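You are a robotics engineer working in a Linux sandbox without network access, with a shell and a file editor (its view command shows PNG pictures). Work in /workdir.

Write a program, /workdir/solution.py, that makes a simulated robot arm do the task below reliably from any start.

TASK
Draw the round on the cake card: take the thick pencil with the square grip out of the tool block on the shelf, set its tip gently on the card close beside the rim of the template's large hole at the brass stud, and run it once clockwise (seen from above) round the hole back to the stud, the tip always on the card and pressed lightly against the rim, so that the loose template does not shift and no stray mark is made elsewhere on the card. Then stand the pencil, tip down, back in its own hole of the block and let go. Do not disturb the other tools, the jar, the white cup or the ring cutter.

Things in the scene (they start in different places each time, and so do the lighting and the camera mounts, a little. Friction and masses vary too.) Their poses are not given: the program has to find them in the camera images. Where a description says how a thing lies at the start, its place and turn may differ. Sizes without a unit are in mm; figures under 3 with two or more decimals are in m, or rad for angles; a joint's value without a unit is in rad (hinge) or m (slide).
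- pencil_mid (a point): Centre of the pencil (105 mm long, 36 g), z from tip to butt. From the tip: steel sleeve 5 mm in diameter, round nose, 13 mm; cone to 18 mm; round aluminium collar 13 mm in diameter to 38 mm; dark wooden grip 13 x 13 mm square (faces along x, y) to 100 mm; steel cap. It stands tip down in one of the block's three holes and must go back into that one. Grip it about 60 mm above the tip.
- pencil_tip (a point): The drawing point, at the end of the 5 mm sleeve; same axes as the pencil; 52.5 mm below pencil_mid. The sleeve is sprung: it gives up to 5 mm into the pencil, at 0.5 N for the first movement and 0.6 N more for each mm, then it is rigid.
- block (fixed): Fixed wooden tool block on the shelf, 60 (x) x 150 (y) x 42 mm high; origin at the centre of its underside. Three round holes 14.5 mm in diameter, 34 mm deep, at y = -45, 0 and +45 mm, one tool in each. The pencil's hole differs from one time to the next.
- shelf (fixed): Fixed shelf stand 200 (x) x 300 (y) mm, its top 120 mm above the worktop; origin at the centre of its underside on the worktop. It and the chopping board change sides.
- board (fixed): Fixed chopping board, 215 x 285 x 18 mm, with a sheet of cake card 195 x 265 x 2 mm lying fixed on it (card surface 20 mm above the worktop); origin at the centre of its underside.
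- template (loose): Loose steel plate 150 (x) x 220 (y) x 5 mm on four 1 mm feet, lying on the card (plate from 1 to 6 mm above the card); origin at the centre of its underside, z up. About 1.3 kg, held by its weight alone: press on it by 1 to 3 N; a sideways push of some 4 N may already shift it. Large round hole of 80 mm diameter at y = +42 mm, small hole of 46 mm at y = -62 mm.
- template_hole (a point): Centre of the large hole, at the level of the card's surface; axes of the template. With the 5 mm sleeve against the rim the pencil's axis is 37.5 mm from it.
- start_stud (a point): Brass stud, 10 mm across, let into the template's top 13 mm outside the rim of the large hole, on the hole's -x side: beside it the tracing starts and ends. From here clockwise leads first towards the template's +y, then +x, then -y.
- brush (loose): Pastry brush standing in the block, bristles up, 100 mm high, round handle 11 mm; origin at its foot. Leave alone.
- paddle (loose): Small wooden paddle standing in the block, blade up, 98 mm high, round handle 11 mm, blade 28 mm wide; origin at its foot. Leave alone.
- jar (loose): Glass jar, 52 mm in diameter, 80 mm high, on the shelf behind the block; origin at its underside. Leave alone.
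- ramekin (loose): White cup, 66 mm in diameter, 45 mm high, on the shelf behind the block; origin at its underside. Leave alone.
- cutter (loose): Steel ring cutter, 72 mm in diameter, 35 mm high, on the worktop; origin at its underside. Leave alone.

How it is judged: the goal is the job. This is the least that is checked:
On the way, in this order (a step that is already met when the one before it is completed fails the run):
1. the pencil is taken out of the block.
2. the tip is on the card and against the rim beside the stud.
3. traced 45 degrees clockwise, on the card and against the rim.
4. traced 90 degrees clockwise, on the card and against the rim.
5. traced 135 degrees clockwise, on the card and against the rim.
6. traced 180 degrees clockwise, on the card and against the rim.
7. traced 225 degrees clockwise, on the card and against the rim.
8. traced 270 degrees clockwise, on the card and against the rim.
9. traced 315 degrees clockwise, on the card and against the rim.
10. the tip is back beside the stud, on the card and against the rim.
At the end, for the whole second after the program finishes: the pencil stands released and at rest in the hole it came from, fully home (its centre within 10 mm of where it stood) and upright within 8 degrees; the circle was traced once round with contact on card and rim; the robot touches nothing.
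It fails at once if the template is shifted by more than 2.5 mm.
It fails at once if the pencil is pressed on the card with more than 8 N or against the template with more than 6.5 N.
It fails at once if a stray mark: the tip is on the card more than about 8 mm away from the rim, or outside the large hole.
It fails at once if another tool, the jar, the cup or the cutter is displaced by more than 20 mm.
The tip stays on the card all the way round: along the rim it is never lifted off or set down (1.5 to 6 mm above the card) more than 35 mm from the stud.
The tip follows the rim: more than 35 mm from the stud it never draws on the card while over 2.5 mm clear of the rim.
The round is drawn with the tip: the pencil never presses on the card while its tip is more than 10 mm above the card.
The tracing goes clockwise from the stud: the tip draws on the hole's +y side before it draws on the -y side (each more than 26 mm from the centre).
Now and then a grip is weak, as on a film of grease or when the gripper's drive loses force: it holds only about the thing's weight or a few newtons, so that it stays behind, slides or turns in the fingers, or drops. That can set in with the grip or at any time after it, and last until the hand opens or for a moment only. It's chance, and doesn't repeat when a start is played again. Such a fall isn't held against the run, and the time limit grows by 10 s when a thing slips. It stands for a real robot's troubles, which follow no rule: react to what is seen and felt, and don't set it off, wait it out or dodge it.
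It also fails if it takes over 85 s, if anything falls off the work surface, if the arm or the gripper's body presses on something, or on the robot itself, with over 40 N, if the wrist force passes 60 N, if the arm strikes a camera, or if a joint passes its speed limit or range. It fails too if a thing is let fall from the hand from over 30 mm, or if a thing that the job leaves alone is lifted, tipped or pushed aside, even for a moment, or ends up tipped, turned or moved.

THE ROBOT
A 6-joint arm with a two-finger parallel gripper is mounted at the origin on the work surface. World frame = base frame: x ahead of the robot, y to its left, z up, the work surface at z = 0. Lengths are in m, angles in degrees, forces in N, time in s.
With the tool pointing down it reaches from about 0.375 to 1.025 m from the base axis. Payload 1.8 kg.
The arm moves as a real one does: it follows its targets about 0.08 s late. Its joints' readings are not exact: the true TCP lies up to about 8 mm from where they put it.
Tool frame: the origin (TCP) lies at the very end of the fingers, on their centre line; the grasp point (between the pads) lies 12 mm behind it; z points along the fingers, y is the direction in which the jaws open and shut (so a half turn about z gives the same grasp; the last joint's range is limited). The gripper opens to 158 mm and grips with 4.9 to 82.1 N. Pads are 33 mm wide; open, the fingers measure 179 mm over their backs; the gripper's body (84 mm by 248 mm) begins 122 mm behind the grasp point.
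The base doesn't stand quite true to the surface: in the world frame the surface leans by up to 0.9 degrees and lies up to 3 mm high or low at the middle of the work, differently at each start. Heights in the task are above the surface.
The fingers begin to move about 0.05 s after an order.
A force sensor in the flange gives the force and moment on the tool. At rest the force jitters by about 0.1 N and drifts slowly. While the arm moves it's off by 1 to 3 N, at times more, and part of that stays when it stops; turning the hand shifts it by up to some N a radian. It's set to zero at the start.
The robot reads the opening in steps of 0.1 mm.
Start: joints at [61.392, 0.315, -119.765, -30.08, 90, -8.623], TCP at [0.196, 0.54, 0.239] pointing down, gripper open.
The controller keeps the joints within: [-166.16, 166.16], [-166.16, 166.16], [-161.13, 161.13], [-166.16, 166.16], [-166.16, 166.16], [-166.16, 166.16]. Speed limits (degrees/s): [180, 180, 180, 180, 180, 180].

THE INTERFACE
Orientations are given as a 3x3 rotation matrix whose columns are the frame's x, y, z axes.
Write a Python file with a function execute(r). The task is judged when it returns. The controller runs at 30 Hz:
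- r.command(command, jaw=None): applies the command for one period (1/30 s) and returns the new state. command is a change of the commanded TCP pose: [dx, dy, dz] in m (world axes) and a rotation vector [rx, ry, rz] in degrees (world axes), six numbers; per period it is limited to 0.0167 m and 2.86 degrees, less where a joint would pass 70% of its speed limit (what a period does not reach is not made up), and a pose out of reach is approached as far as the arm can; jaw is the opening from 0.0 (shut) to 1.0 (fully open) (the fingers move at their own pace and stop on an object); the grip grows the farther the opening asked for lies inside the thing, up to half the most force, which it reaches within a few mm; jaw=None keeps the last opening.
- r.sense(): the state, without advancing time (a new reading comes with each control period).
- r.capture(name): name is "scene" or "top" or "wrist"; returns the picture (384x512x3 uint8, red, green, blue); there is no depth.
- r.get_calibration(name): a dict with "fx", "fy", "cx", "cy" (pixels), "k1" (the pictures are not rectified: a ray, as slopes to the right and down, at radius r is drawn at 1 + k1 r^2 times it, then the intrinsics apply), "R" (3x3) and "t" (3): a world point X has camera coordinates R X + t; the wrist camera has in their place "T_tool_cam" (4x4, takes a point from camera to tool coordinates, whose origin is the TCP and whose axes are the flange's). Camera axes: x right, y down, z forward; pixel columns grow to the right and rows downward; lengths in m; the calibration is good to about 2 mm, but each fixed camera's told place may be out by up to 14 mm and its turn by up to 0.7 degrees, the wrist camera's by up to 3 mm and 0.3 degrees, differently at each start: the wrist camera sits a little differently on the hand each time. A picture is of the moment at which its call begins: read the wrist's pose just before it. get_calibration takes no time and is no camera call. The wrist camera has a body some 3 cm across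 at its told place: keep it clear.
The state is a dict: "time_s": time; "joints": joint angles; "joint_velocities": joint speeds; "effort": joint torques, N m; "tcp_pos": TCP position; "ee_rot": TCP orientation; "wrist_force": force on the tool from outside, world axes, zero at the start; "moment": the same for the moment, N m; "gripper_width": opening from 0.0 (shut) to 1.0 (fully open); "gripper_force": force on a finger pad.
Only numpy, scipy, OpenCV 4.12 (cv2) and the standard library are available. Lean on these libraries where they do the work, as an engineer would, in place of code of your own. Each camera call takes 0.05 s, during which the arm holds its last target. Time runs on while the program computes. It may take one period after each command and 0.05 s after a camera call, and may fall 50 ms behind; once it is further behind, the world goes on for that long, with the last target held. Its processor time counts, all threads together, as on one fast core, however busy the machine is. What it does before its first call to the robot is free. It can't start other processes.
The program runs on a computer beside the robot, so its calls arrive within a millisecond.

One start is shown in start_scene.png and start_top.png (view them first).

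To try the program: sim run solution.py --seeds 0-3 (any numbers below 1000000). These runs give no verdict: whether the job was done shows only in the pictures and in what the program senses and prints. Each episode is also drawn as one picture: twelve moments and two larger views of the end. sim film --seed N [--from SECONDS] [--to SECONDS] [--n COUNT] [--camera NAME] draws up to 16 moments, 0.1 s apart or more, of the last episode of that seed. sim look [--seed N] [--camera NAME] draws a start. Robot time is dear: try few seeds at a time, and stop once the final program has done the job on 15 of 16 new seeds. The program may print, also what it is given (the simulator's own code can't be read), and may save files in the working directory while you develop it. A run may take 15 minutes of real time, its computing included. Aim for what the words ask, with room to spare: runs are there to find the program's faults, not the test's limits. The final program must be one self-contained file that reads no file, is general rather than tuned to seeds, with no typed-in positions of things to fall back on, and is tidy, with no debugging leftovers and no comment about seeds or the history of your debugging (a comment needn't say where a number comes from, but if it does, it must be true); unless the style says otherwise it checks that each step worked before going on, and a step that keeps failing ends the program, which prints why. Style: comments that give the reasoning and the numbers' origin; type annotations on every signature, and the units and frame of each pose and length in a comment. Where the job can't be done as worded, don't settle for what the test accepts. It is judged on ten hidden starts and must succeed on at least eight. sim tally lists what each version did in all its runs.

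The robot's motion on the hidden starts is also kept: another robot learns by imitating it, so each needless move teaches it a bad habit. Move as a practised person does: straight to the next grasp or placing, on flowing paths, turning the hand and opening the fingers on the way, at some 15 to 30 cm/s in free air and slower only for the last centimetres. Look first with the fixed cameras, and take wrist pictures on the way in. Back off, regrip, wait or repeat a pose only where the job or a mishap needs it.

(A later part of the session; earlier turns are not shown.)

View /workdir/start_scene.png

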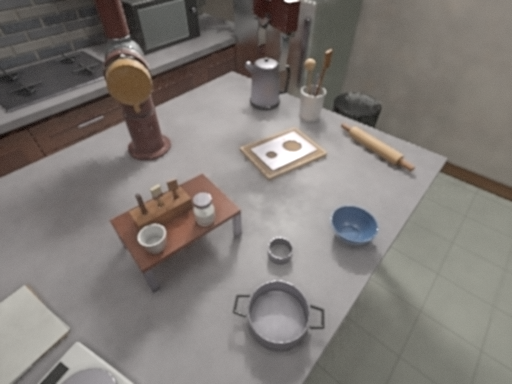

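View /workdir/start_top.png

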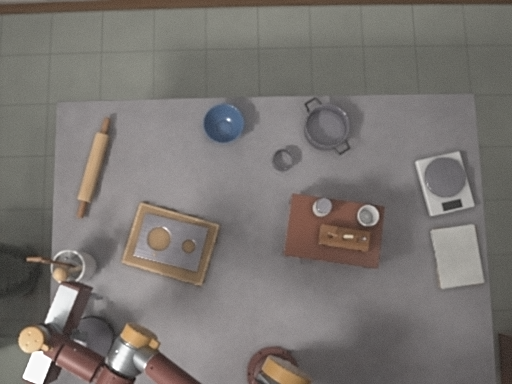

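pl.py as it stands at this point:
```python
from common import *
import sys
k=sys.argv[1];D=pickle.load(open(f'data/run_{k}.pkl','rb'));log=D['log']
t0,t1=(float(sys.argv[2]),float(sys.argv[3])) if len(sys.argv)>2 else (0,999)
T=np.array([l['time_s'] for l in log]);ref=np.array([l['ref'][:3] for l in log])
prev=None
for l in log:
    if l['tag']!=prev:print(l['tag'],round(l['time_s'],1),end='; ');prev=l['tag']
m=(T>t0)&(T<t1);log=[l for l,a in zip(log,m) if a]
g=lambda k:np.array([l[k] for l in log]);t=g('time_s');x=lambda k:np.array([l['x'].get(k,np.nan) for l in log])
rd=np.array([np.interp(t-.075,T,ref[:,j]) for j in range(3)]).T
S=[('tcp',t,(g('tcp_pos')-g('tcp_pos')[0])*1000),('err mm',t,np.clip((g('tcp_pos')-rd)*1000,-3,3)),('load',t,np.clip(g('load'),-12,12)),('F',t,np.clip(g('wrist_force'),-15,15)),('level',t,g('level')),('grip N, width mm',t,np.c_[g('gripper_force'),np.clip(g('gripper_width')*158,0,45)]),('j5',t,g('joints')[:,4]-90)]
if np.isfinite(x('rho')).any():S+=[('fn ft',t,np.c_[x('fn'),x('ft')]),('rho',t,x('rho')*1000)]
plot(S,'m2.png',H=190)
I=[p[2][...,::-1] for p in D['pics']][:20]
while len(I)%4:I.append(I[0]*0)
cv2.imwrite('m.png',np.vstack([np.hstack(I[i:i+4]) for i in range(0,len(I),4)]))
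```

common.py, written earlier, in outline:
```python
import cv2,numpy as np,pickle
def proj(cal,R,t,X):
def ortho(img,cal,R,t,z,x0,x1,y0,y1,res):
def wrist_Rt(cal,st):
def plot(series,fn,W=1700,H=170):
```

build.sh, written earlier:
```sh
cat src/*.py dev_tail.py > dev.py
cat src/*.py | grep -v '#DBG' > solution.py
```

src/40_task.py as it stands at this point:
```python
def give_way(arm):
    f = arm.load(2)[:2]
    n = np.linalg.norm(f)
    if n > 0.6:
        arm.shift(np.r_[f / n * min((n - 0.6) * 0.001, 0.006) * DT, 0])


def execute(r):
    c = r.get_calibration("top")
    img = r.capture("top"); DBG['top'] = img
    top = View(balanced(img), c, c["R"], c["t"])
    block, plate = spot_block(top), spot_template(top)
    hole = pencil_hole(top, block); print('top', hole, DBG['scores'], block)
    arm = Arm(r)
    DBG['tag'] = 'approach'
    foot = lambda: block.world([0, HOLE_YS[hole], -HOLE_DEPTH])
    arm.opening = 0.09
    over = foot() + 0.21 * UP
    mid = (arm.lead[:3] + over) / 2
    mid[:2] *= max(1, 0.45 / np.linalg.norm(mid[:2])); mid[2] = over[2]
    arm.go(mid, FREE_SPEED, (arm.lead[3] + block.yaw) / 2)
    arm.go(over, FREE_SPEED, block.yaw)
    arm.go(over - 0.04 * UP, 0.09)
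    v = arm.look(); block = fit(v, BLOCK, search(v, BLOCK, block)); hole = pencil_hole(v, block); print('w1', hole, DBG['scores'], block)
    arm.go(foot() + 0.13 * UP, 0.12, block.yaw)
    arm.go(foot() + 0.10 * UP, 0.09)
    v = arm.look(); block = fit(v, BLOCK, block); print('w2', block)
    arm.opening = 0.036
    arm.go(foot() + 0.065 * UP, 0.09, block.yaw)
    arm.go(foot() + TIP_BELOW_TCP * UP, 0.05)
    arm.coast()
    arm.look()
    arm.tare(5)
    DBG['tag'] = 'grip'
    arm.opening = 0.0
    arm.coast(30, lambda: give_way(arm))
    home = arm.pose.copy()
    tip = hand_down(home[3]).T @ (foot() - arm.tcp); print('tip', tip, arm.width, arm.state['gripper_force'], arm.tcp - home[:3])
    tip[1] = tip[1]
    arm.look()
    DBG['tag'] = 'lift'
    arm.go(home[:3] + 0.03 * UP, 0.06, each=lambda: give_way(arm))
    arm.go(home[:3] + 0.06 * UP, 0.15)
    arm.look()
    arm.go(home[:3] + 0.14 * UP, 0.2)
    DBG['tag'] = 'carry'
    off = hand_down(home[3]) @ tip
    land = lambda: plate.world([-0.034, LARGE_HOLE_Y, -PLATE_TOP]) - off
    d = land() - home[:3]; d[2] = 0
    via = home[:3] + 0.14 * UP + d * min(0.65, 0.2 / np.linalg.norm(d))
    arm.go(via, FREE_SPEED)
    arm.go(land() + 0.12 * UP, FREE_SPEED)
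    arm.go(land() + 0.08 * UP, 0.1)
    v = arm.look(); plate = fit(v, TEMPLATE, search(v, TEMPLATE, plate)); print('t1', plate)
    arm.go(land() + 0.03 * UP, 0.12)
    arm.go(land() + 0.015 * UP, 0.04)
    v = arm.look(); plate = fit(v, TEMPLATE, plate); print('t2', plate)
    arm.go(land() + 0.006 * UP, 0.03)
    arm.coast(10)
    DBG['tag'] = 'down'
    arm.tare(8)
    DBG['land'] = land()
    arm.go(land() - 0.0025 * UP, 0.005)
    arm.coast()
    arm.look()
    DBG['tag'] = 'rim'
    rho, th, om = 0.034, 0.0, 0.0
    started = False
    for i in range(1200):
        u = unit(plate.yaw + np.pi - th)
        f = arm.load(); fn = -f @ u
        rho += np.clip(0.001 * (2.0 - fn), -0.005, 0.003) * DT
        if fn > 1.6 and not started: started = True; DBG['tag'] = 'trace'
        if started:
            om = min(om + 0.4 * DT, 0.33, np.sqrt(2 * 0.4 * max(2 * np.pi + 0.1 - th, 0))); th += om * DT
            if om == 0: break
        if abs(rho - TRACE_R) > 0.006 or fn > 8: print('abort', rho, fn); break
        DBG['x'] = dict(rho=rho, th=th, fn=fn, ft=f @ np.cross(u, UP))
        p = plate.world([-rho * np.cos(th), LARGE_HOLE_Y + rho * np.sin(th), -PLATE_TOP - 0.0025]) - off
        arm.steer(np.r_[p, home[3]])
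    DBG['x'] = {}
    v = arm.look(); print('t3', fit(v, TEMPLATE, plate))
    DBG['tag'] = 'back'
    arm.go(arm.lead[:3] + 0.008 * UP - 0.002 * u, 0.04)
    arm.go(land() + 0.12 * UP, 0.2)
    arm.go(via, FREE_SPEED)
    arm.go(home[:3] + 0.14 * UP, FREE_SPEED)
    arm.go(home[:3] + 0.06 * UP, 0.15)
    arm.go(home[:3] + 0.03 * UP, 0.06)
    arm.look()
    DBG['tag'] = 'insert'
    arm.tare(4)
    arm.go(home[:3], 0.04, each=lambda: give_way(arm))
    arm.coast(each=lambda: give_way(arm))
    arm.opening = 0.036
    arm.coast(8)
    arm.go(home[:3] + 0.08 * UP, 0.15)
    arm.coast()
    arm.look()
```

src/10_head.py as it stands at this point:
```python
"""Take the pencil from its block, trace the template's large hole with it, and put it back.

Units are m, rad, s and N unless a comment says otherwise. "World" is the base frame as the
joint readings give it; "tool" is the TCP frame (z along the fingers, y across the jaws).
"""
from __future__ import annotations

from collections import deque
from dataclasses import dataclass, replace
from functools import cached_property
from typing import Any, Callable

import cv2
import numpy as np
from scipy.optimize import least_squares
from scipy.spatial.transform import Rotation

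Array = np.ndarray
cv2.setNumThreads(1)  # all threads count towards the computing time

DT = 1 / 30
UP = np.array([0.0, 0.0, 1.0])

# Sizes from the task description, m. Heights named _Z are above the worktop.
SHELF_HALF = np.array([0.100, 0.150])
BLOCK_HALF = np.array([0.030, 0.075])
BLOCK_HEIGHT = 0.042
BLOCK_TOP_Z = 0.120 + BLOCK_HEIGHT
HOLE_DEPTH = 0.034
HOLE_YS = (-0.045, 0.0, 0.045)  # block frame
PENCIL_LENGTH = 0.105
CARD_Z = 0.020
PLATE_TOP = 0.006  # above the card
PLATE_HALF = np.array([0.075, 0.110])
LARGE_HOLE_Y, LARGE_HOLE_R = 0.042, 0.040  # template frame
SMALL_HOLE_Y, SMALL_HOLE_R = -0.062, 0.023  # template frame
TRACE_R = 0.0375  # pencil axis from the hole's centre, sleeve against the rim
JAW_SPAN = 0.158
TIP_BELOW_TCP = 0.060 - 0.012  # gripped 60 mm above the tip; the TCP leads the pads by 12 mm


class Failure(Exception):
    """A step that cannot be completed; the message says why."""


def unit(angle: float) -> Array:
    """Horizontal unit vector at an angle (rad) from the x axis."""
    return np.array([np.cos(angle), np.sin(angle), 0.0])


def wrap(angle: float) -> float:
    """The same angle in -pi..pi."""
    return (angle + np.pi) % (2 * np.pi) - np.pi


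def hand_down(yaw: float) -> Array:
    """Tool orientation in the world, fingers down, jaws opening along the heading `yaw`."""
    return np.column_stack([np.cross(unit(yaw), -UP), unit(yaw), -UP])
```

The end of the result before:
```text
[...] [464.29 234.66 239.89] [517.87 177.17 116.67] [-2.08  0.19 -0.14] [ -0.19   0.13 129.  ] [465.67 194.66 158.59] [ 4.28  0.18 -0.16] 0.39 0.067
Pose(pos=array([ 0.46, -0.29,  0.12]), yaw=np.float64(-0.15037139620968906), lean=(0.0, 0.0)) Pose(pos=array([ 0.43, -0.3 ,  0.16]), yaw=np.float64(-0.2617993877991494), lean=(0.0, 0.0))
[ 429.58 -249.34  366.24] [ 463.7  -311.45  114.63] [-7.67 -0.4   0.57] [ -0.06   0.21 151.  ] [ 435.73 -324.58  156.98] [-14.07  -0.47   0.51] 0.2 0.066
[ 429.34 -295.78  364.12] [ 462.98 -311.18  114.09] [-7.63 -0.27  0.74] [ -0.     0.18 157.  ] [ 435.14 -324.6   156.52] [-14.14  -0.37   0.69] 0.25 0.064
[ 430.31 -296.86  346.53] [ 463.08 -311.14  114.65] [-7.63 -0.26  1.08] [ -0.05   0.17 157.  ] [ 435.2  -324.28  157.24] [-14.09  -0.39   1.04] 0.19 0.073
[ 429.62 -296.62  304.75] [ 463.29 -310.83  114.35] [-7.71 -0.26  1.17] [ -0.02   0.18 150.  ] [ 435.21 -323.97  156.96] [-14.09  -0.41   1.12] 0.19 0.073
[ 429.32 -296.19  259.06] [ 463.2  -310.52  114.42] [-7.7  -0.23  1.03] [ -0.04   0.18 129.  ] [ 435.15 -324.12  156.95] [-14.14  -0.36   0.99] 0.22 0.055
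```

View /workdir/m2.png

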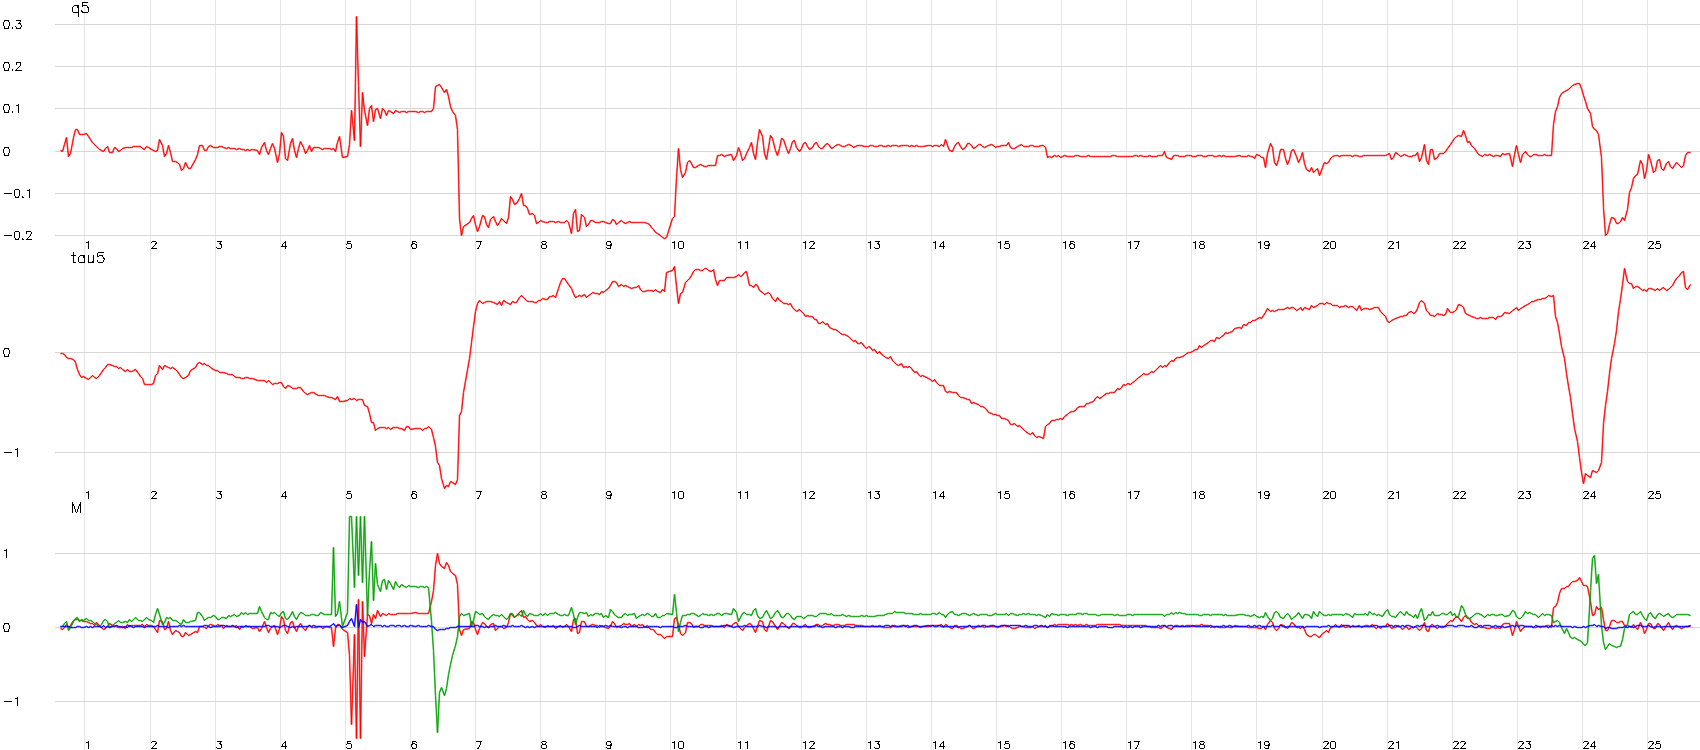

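```bash
cd /workdir; cat >> src/20_vision.py <<'E'
def find_cap(view: View, expected: Array, reach: float) -> Array | None:
    """Centre of the pencil's cap (world, m), sought within `reach` of a point at its height."""
    cell, border = 0.00025, 26  # the pattern spans the grip's 13 mm end face
    plane = Pose(expected, 0.0)
    colours, _, local = view.plan(plane, (reach + border * cell,) * 2, cell)
    radius = np.hypot(*np.mgrid[-border:border + 1, -border:border + 1]) * cell
    pattern = cv2.GaussianBlur(np.float32(radius < CAP_R), (0, 0), 1.5)
    # Steel is bright in blue, where the dark wood round it is darkest.
    match = cv2.matchTemplate(np.ascontiguousarray(colours[..., 2]), pattern,
                              cv2.TM_CCOEFF_NORMED, mask=np.float32(radius <= border * cell))
    _, score, _, (col, row) = cv2.minMaxLoc(np.nan_to_num(match, posinf=0.0))
    DBG.update(capscore=score)  #DBG
    return plane.world(local[row + border, col + border]) if score > 0.6 else None


E
sed -i 's/^PENCIL_LENGTH = 0.105/&\nCAP_R = 0.0047  # as it appears in the wrist pictures/' src/10_head.py
python3 - <<'E'
s=open('src/40_task.py').read()
s=s.replace("block, plate = spot_block(top), spot_template(top)","(shelf, block), plate = spot_shelf_and_block(top), spot_template(top)")
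s=s.replace("block = fit(v, BLOCK, search(v, BLOCK, block));","shelf = fit(v, SHELF, search(v, SHELF, shelf)); block = fit(v, BLOCK, search(v, BLOCK, stand_on(shelf, block)), True);")
s=s.replace("block = fit(v, BLOCK, block); print('w2', block)","shelf = fit(v, SHELF, shelf); block = fit(v, BLOCK, stand_on(shelf, block), True); print('w2', block)\n    e = foot() + block.rot[:, 2] * PENCIL_LENGTH; print('cap', find_cap(v, e, 0.008) - e, DBG['capscore'])")
s=s.replace('''    arm.opening = 0.0
    arm.coast(30, lambda: give_way(arm))''','''    for o in (0.028, 0.023, 0.020, *np.arange(0.018, 0.007, -0.0008)):
        arm.opening = o
        arm.coast(1, lambda: give_way(arm))
    arm.opening = 0.0
    arm.coast(12, lambda: give_way(arm))''')
s=s.replace('''    tip[1] = tip[1]
    arm.look()''','''    v = arm.look(); print('cap', find_cap(v, e, 0.008) - e, DBG['capscore'])''')
s=s.replace("arm.go(land() + 0.006 * UP, 0.03)","bias = arm.tcp - arm.pose[:3]\n    arm.go(land() + 0.006 * UP, 0.03)")
open('src/40_task.py','w').write(s)
E
sh build.sh; sim run dev.py --seeds 0; python3 pl.py 81232_1 4
```

View /workdir/m2.png

```text
seed 0: ran (46.03 s, 0.5 s of it while the program computed)
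  peaks (forces smoothed over 0.04 s; joint_speed as a share of its limit): {'wrist_N': 2.95, 'joint_speed': 0.26}
  printed:
    top 2 [np.float32(16.091406), np.float32(17.390945), np.float32(10.1271515)] Pose(pos=array([0.476, 0.202, 0.162]), yaw=np.float64(0.05235987755982989), lean=(0.0, 0.0))
    w1 2 [np.float32(8.472538), np.float32(18.920067), np.float32(0.850235)] Pose(pos=array([0.4659, 0.1949, 0.1589]), yaw=np.float64(0.0720440061947163), lean=(np.float64(-0.00013515639851745934), np.float64(-1.1698641946597458e-05)))
    w2 Pose(pos=array([0.4659, 0.1941, 0.1584]), yaw=np.float64(0.0728211482591035), lean=(np.float64(0.0011126655778523266), np.float64(0.0007145613067658461)))
    cap [0.0005 0.0023 0.    ] 0.9058185815811157
    tip [-0.0005 -0.0005  0.0476] 0.01278971370661262 40.9601354598999 [ 0.0005  0.0005 -0.0004]
    cap [0.0012 0.0028 0.    ] 0.906096875667572
    t1 Pose(pos=array([ 0.5013, -0.3128,  0.0217]), yaw=np.float64(2.1947570912549685), lean=(np.float64(0.004765998837621805), np.float64(-0.014042504029262675)))
    t2 Pose(pos=array([ 0.5016, -0.3123,  0.0217]), yaw=np.float64(2.1949450638521317), lean=(np.float64(0.0027404820139183815), np.float64(-0.016499782579110642)))
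    t3 Pose(pos=array([ 0.5017, -0.3121,  0.0218]), yaw=np.float64(2.194976677769252), lean=(np.float64(0.0032776973230754887), np.float64(-0.014558023770022648)))
    LOG 81232_1
seed 0 drawn, picture: /workdir/pics/film_16_0.png
1 run
Traceback (most recent call last):
  File "/workdir/pl.py", line 4, in <module>
    t0,t1=(float(sys.argv[2]),float(sys.argv[3])) if len(sys.argv)>2 else (0,999)
                                    ~~~~~~~~^^^
IndexError: list index out of range
```

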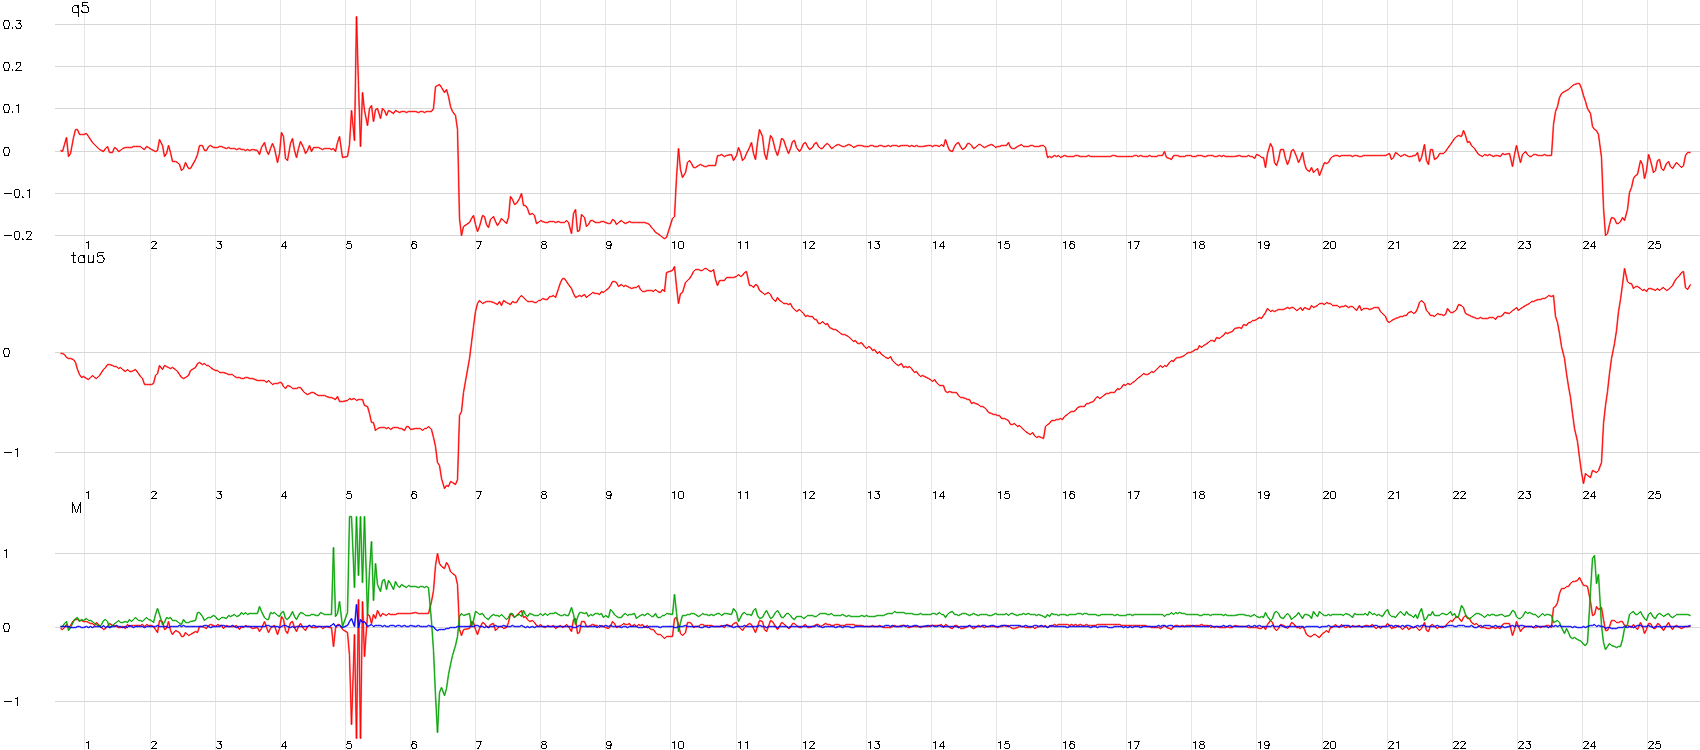

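```bash
cd /workdir; python3 pl.py 81232_1 4 99
```

View /workdir/m2.png

View /workdir/pics/film_16_0.png

```text
approach 0.5; grip 4.8; lift 5.8; carry 7.0; down 11.3; rim 13.7; trace 17.5; back 37.7; insert 41.9;
```

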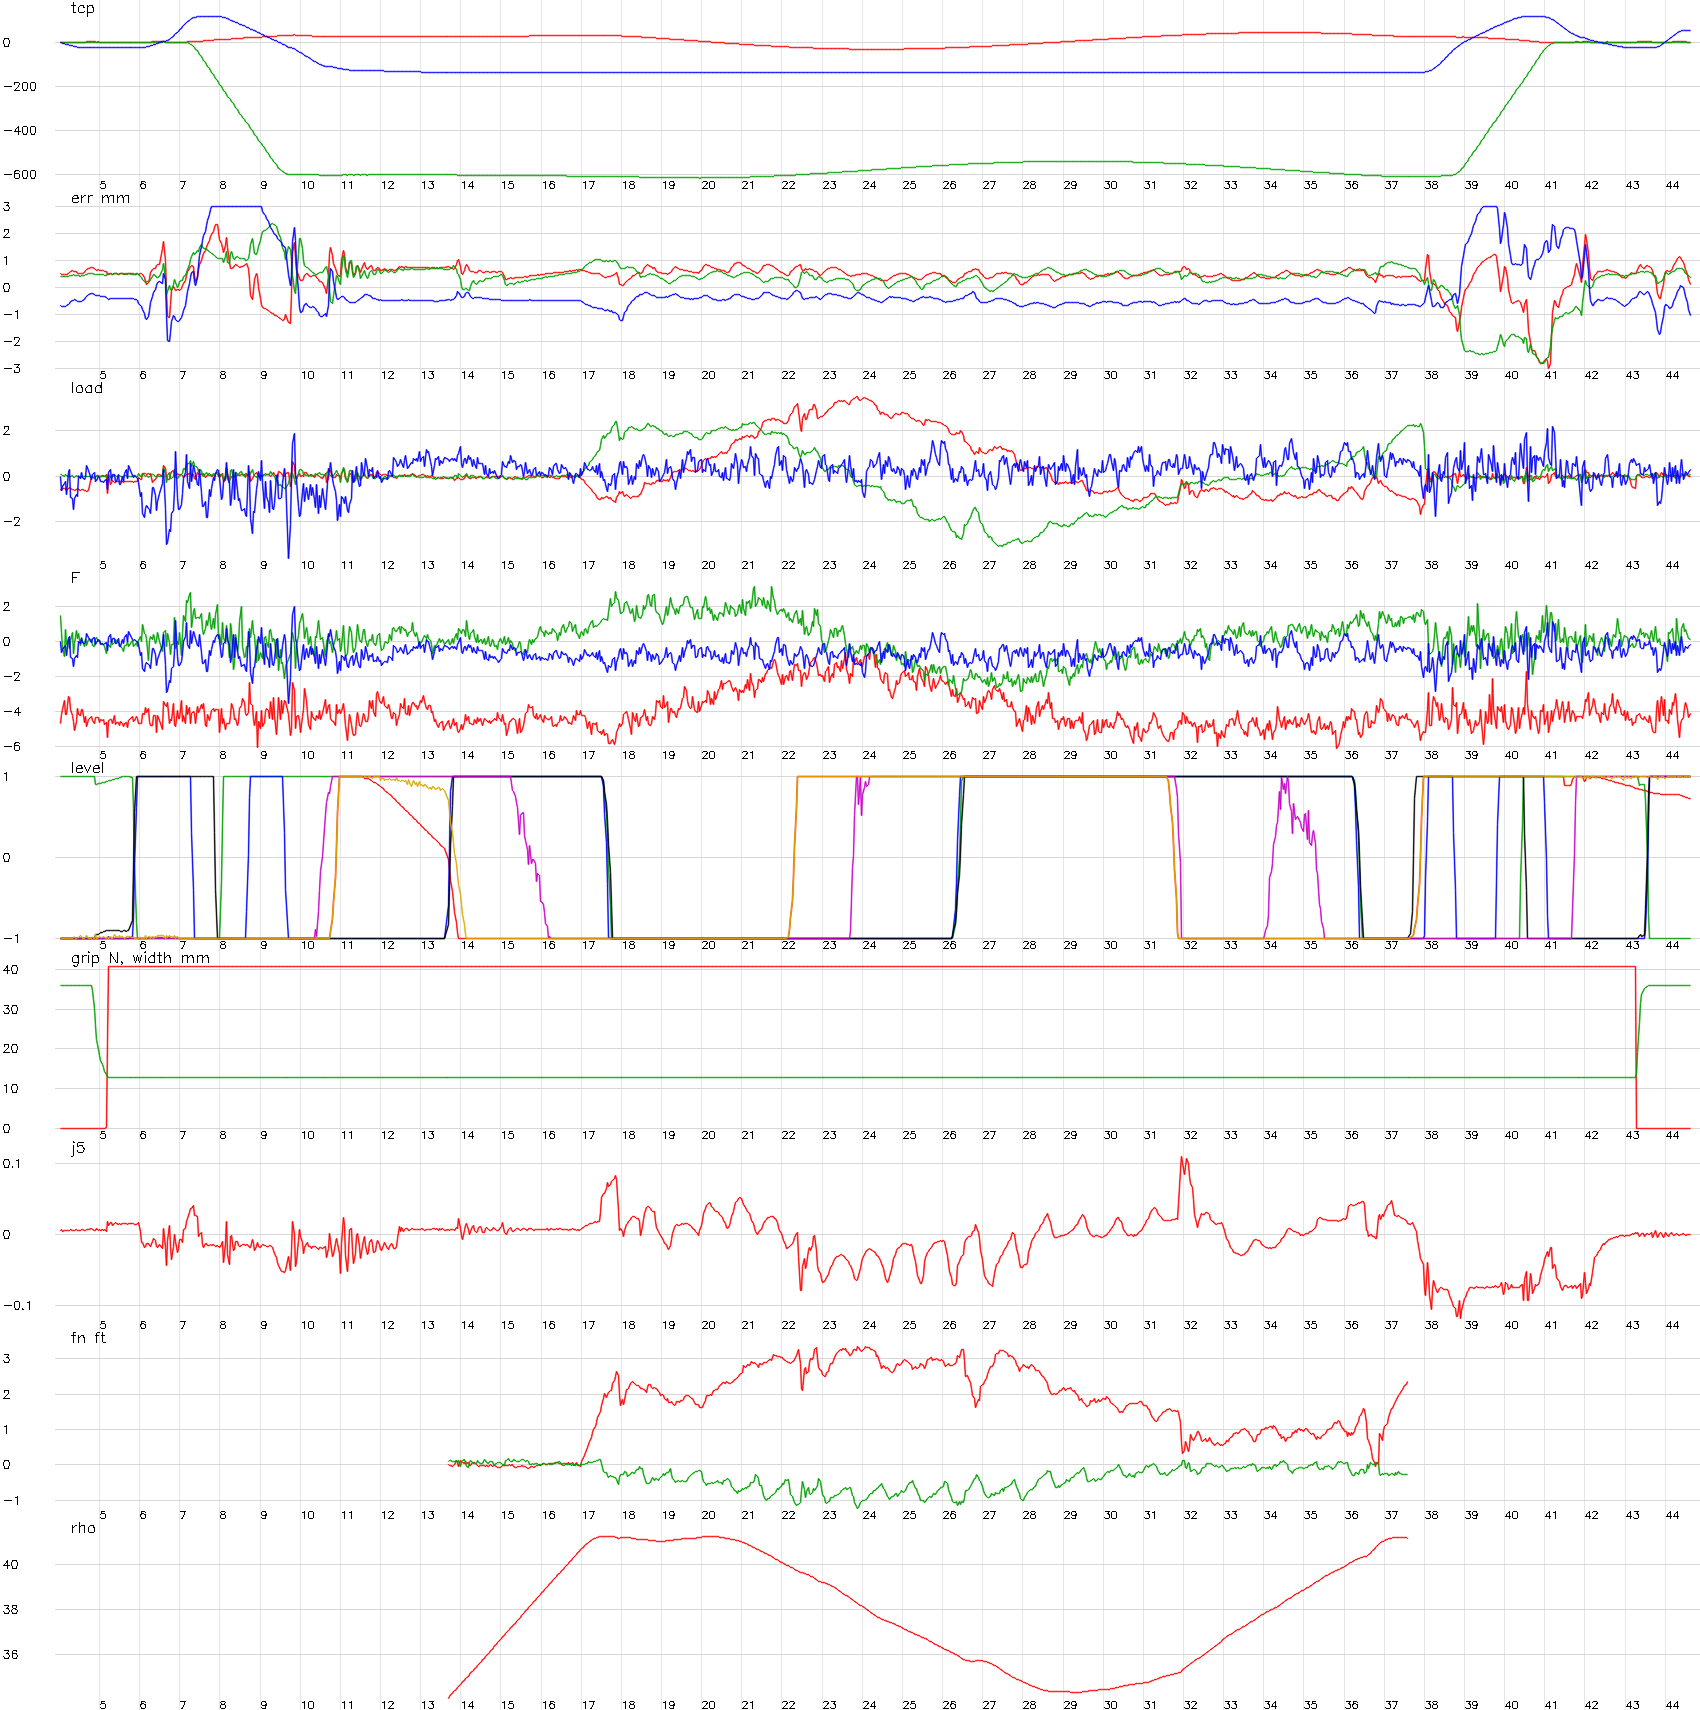

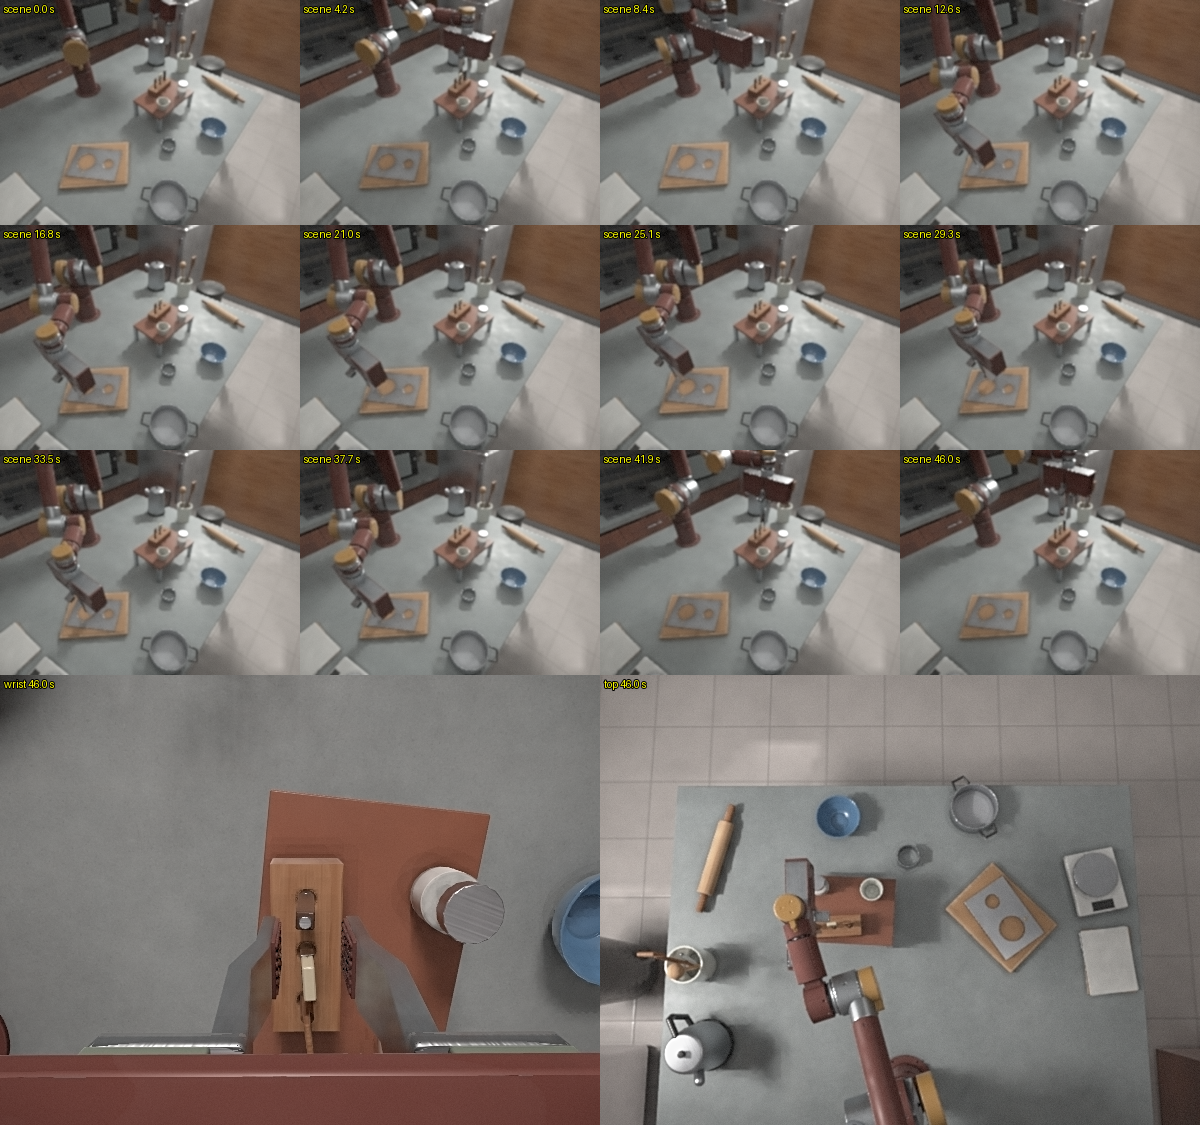

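```bash
cd /workdir; cat > a6.py <<'E'
from common import *
import sys
S=[]
for k in sys.argv[1:]:
    D=pickle.load(open(f'data/run_{k}.pkl','rb'));log=[l for l in D['log'] if l['tag'] in('down','rim','trace')]
    g=lambda k:np.array([l[k] for l in log]);t=g('time_s');q=np.radians(g('joints'));L=g('load');F=g('wrist_force');tau=g('effort');lv=g('level')
    fo=L[:,0]*np.cos(q[:,0])+L[:,1]*np.sin(q[:,0])
    X=np.c_[L[:,:2],np.ones(len(t))];print('lever',np.linalg.lstsq(X,F[:,:2],rcond=None)[0])
    lv4=np.r_[lv[:3,3],lv[:-3,3]]
    m=(abs(lv4)==1)&(abs(lv[:,3])==1)&(lv4==np.roll(lv4,12))&(t>t[0]+.5)
    X=np.c_[lv4,fo,np.ones(len(t)),g('joint_velocities')[:,3],L[:,2]];w=np.linalg.lstsq(X[m],tau[m,3],rcond=None)[0];print(w)
    fz=(tau[:,3]+5.18-2.81*lv4-.353*fo)/.2
    S+=[('fz4,Fz',t,np.c_[np.clip(fz,-3,6),L[:,2]]),('fo',t,fo),('z',t,g('tcp_pos')[:,2]*1000),('v4',t,g('joint_velocities')[:,3])]
plot(S,'m2.png',H=220)
im=[cv2.resize(p[2][180:290,235:305,::-1],None,fx=6,fy=6,interpolation=cv2.INTER_CUBIC) for p in D['pics'][2:7]]
cv2.imwrite('m.png',np.hstack(im))
E
python3 a6.py 81232_1
```

View /workdir/m2.png

View /workdir/m.png

```text
lever [[ 0.852  -0.0778]
 [ 0.1036  0.8626]
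 [-4.1659  0.1929]]
[ 2.8169  0.2899 -5.263   0.0324  0.0121]
```

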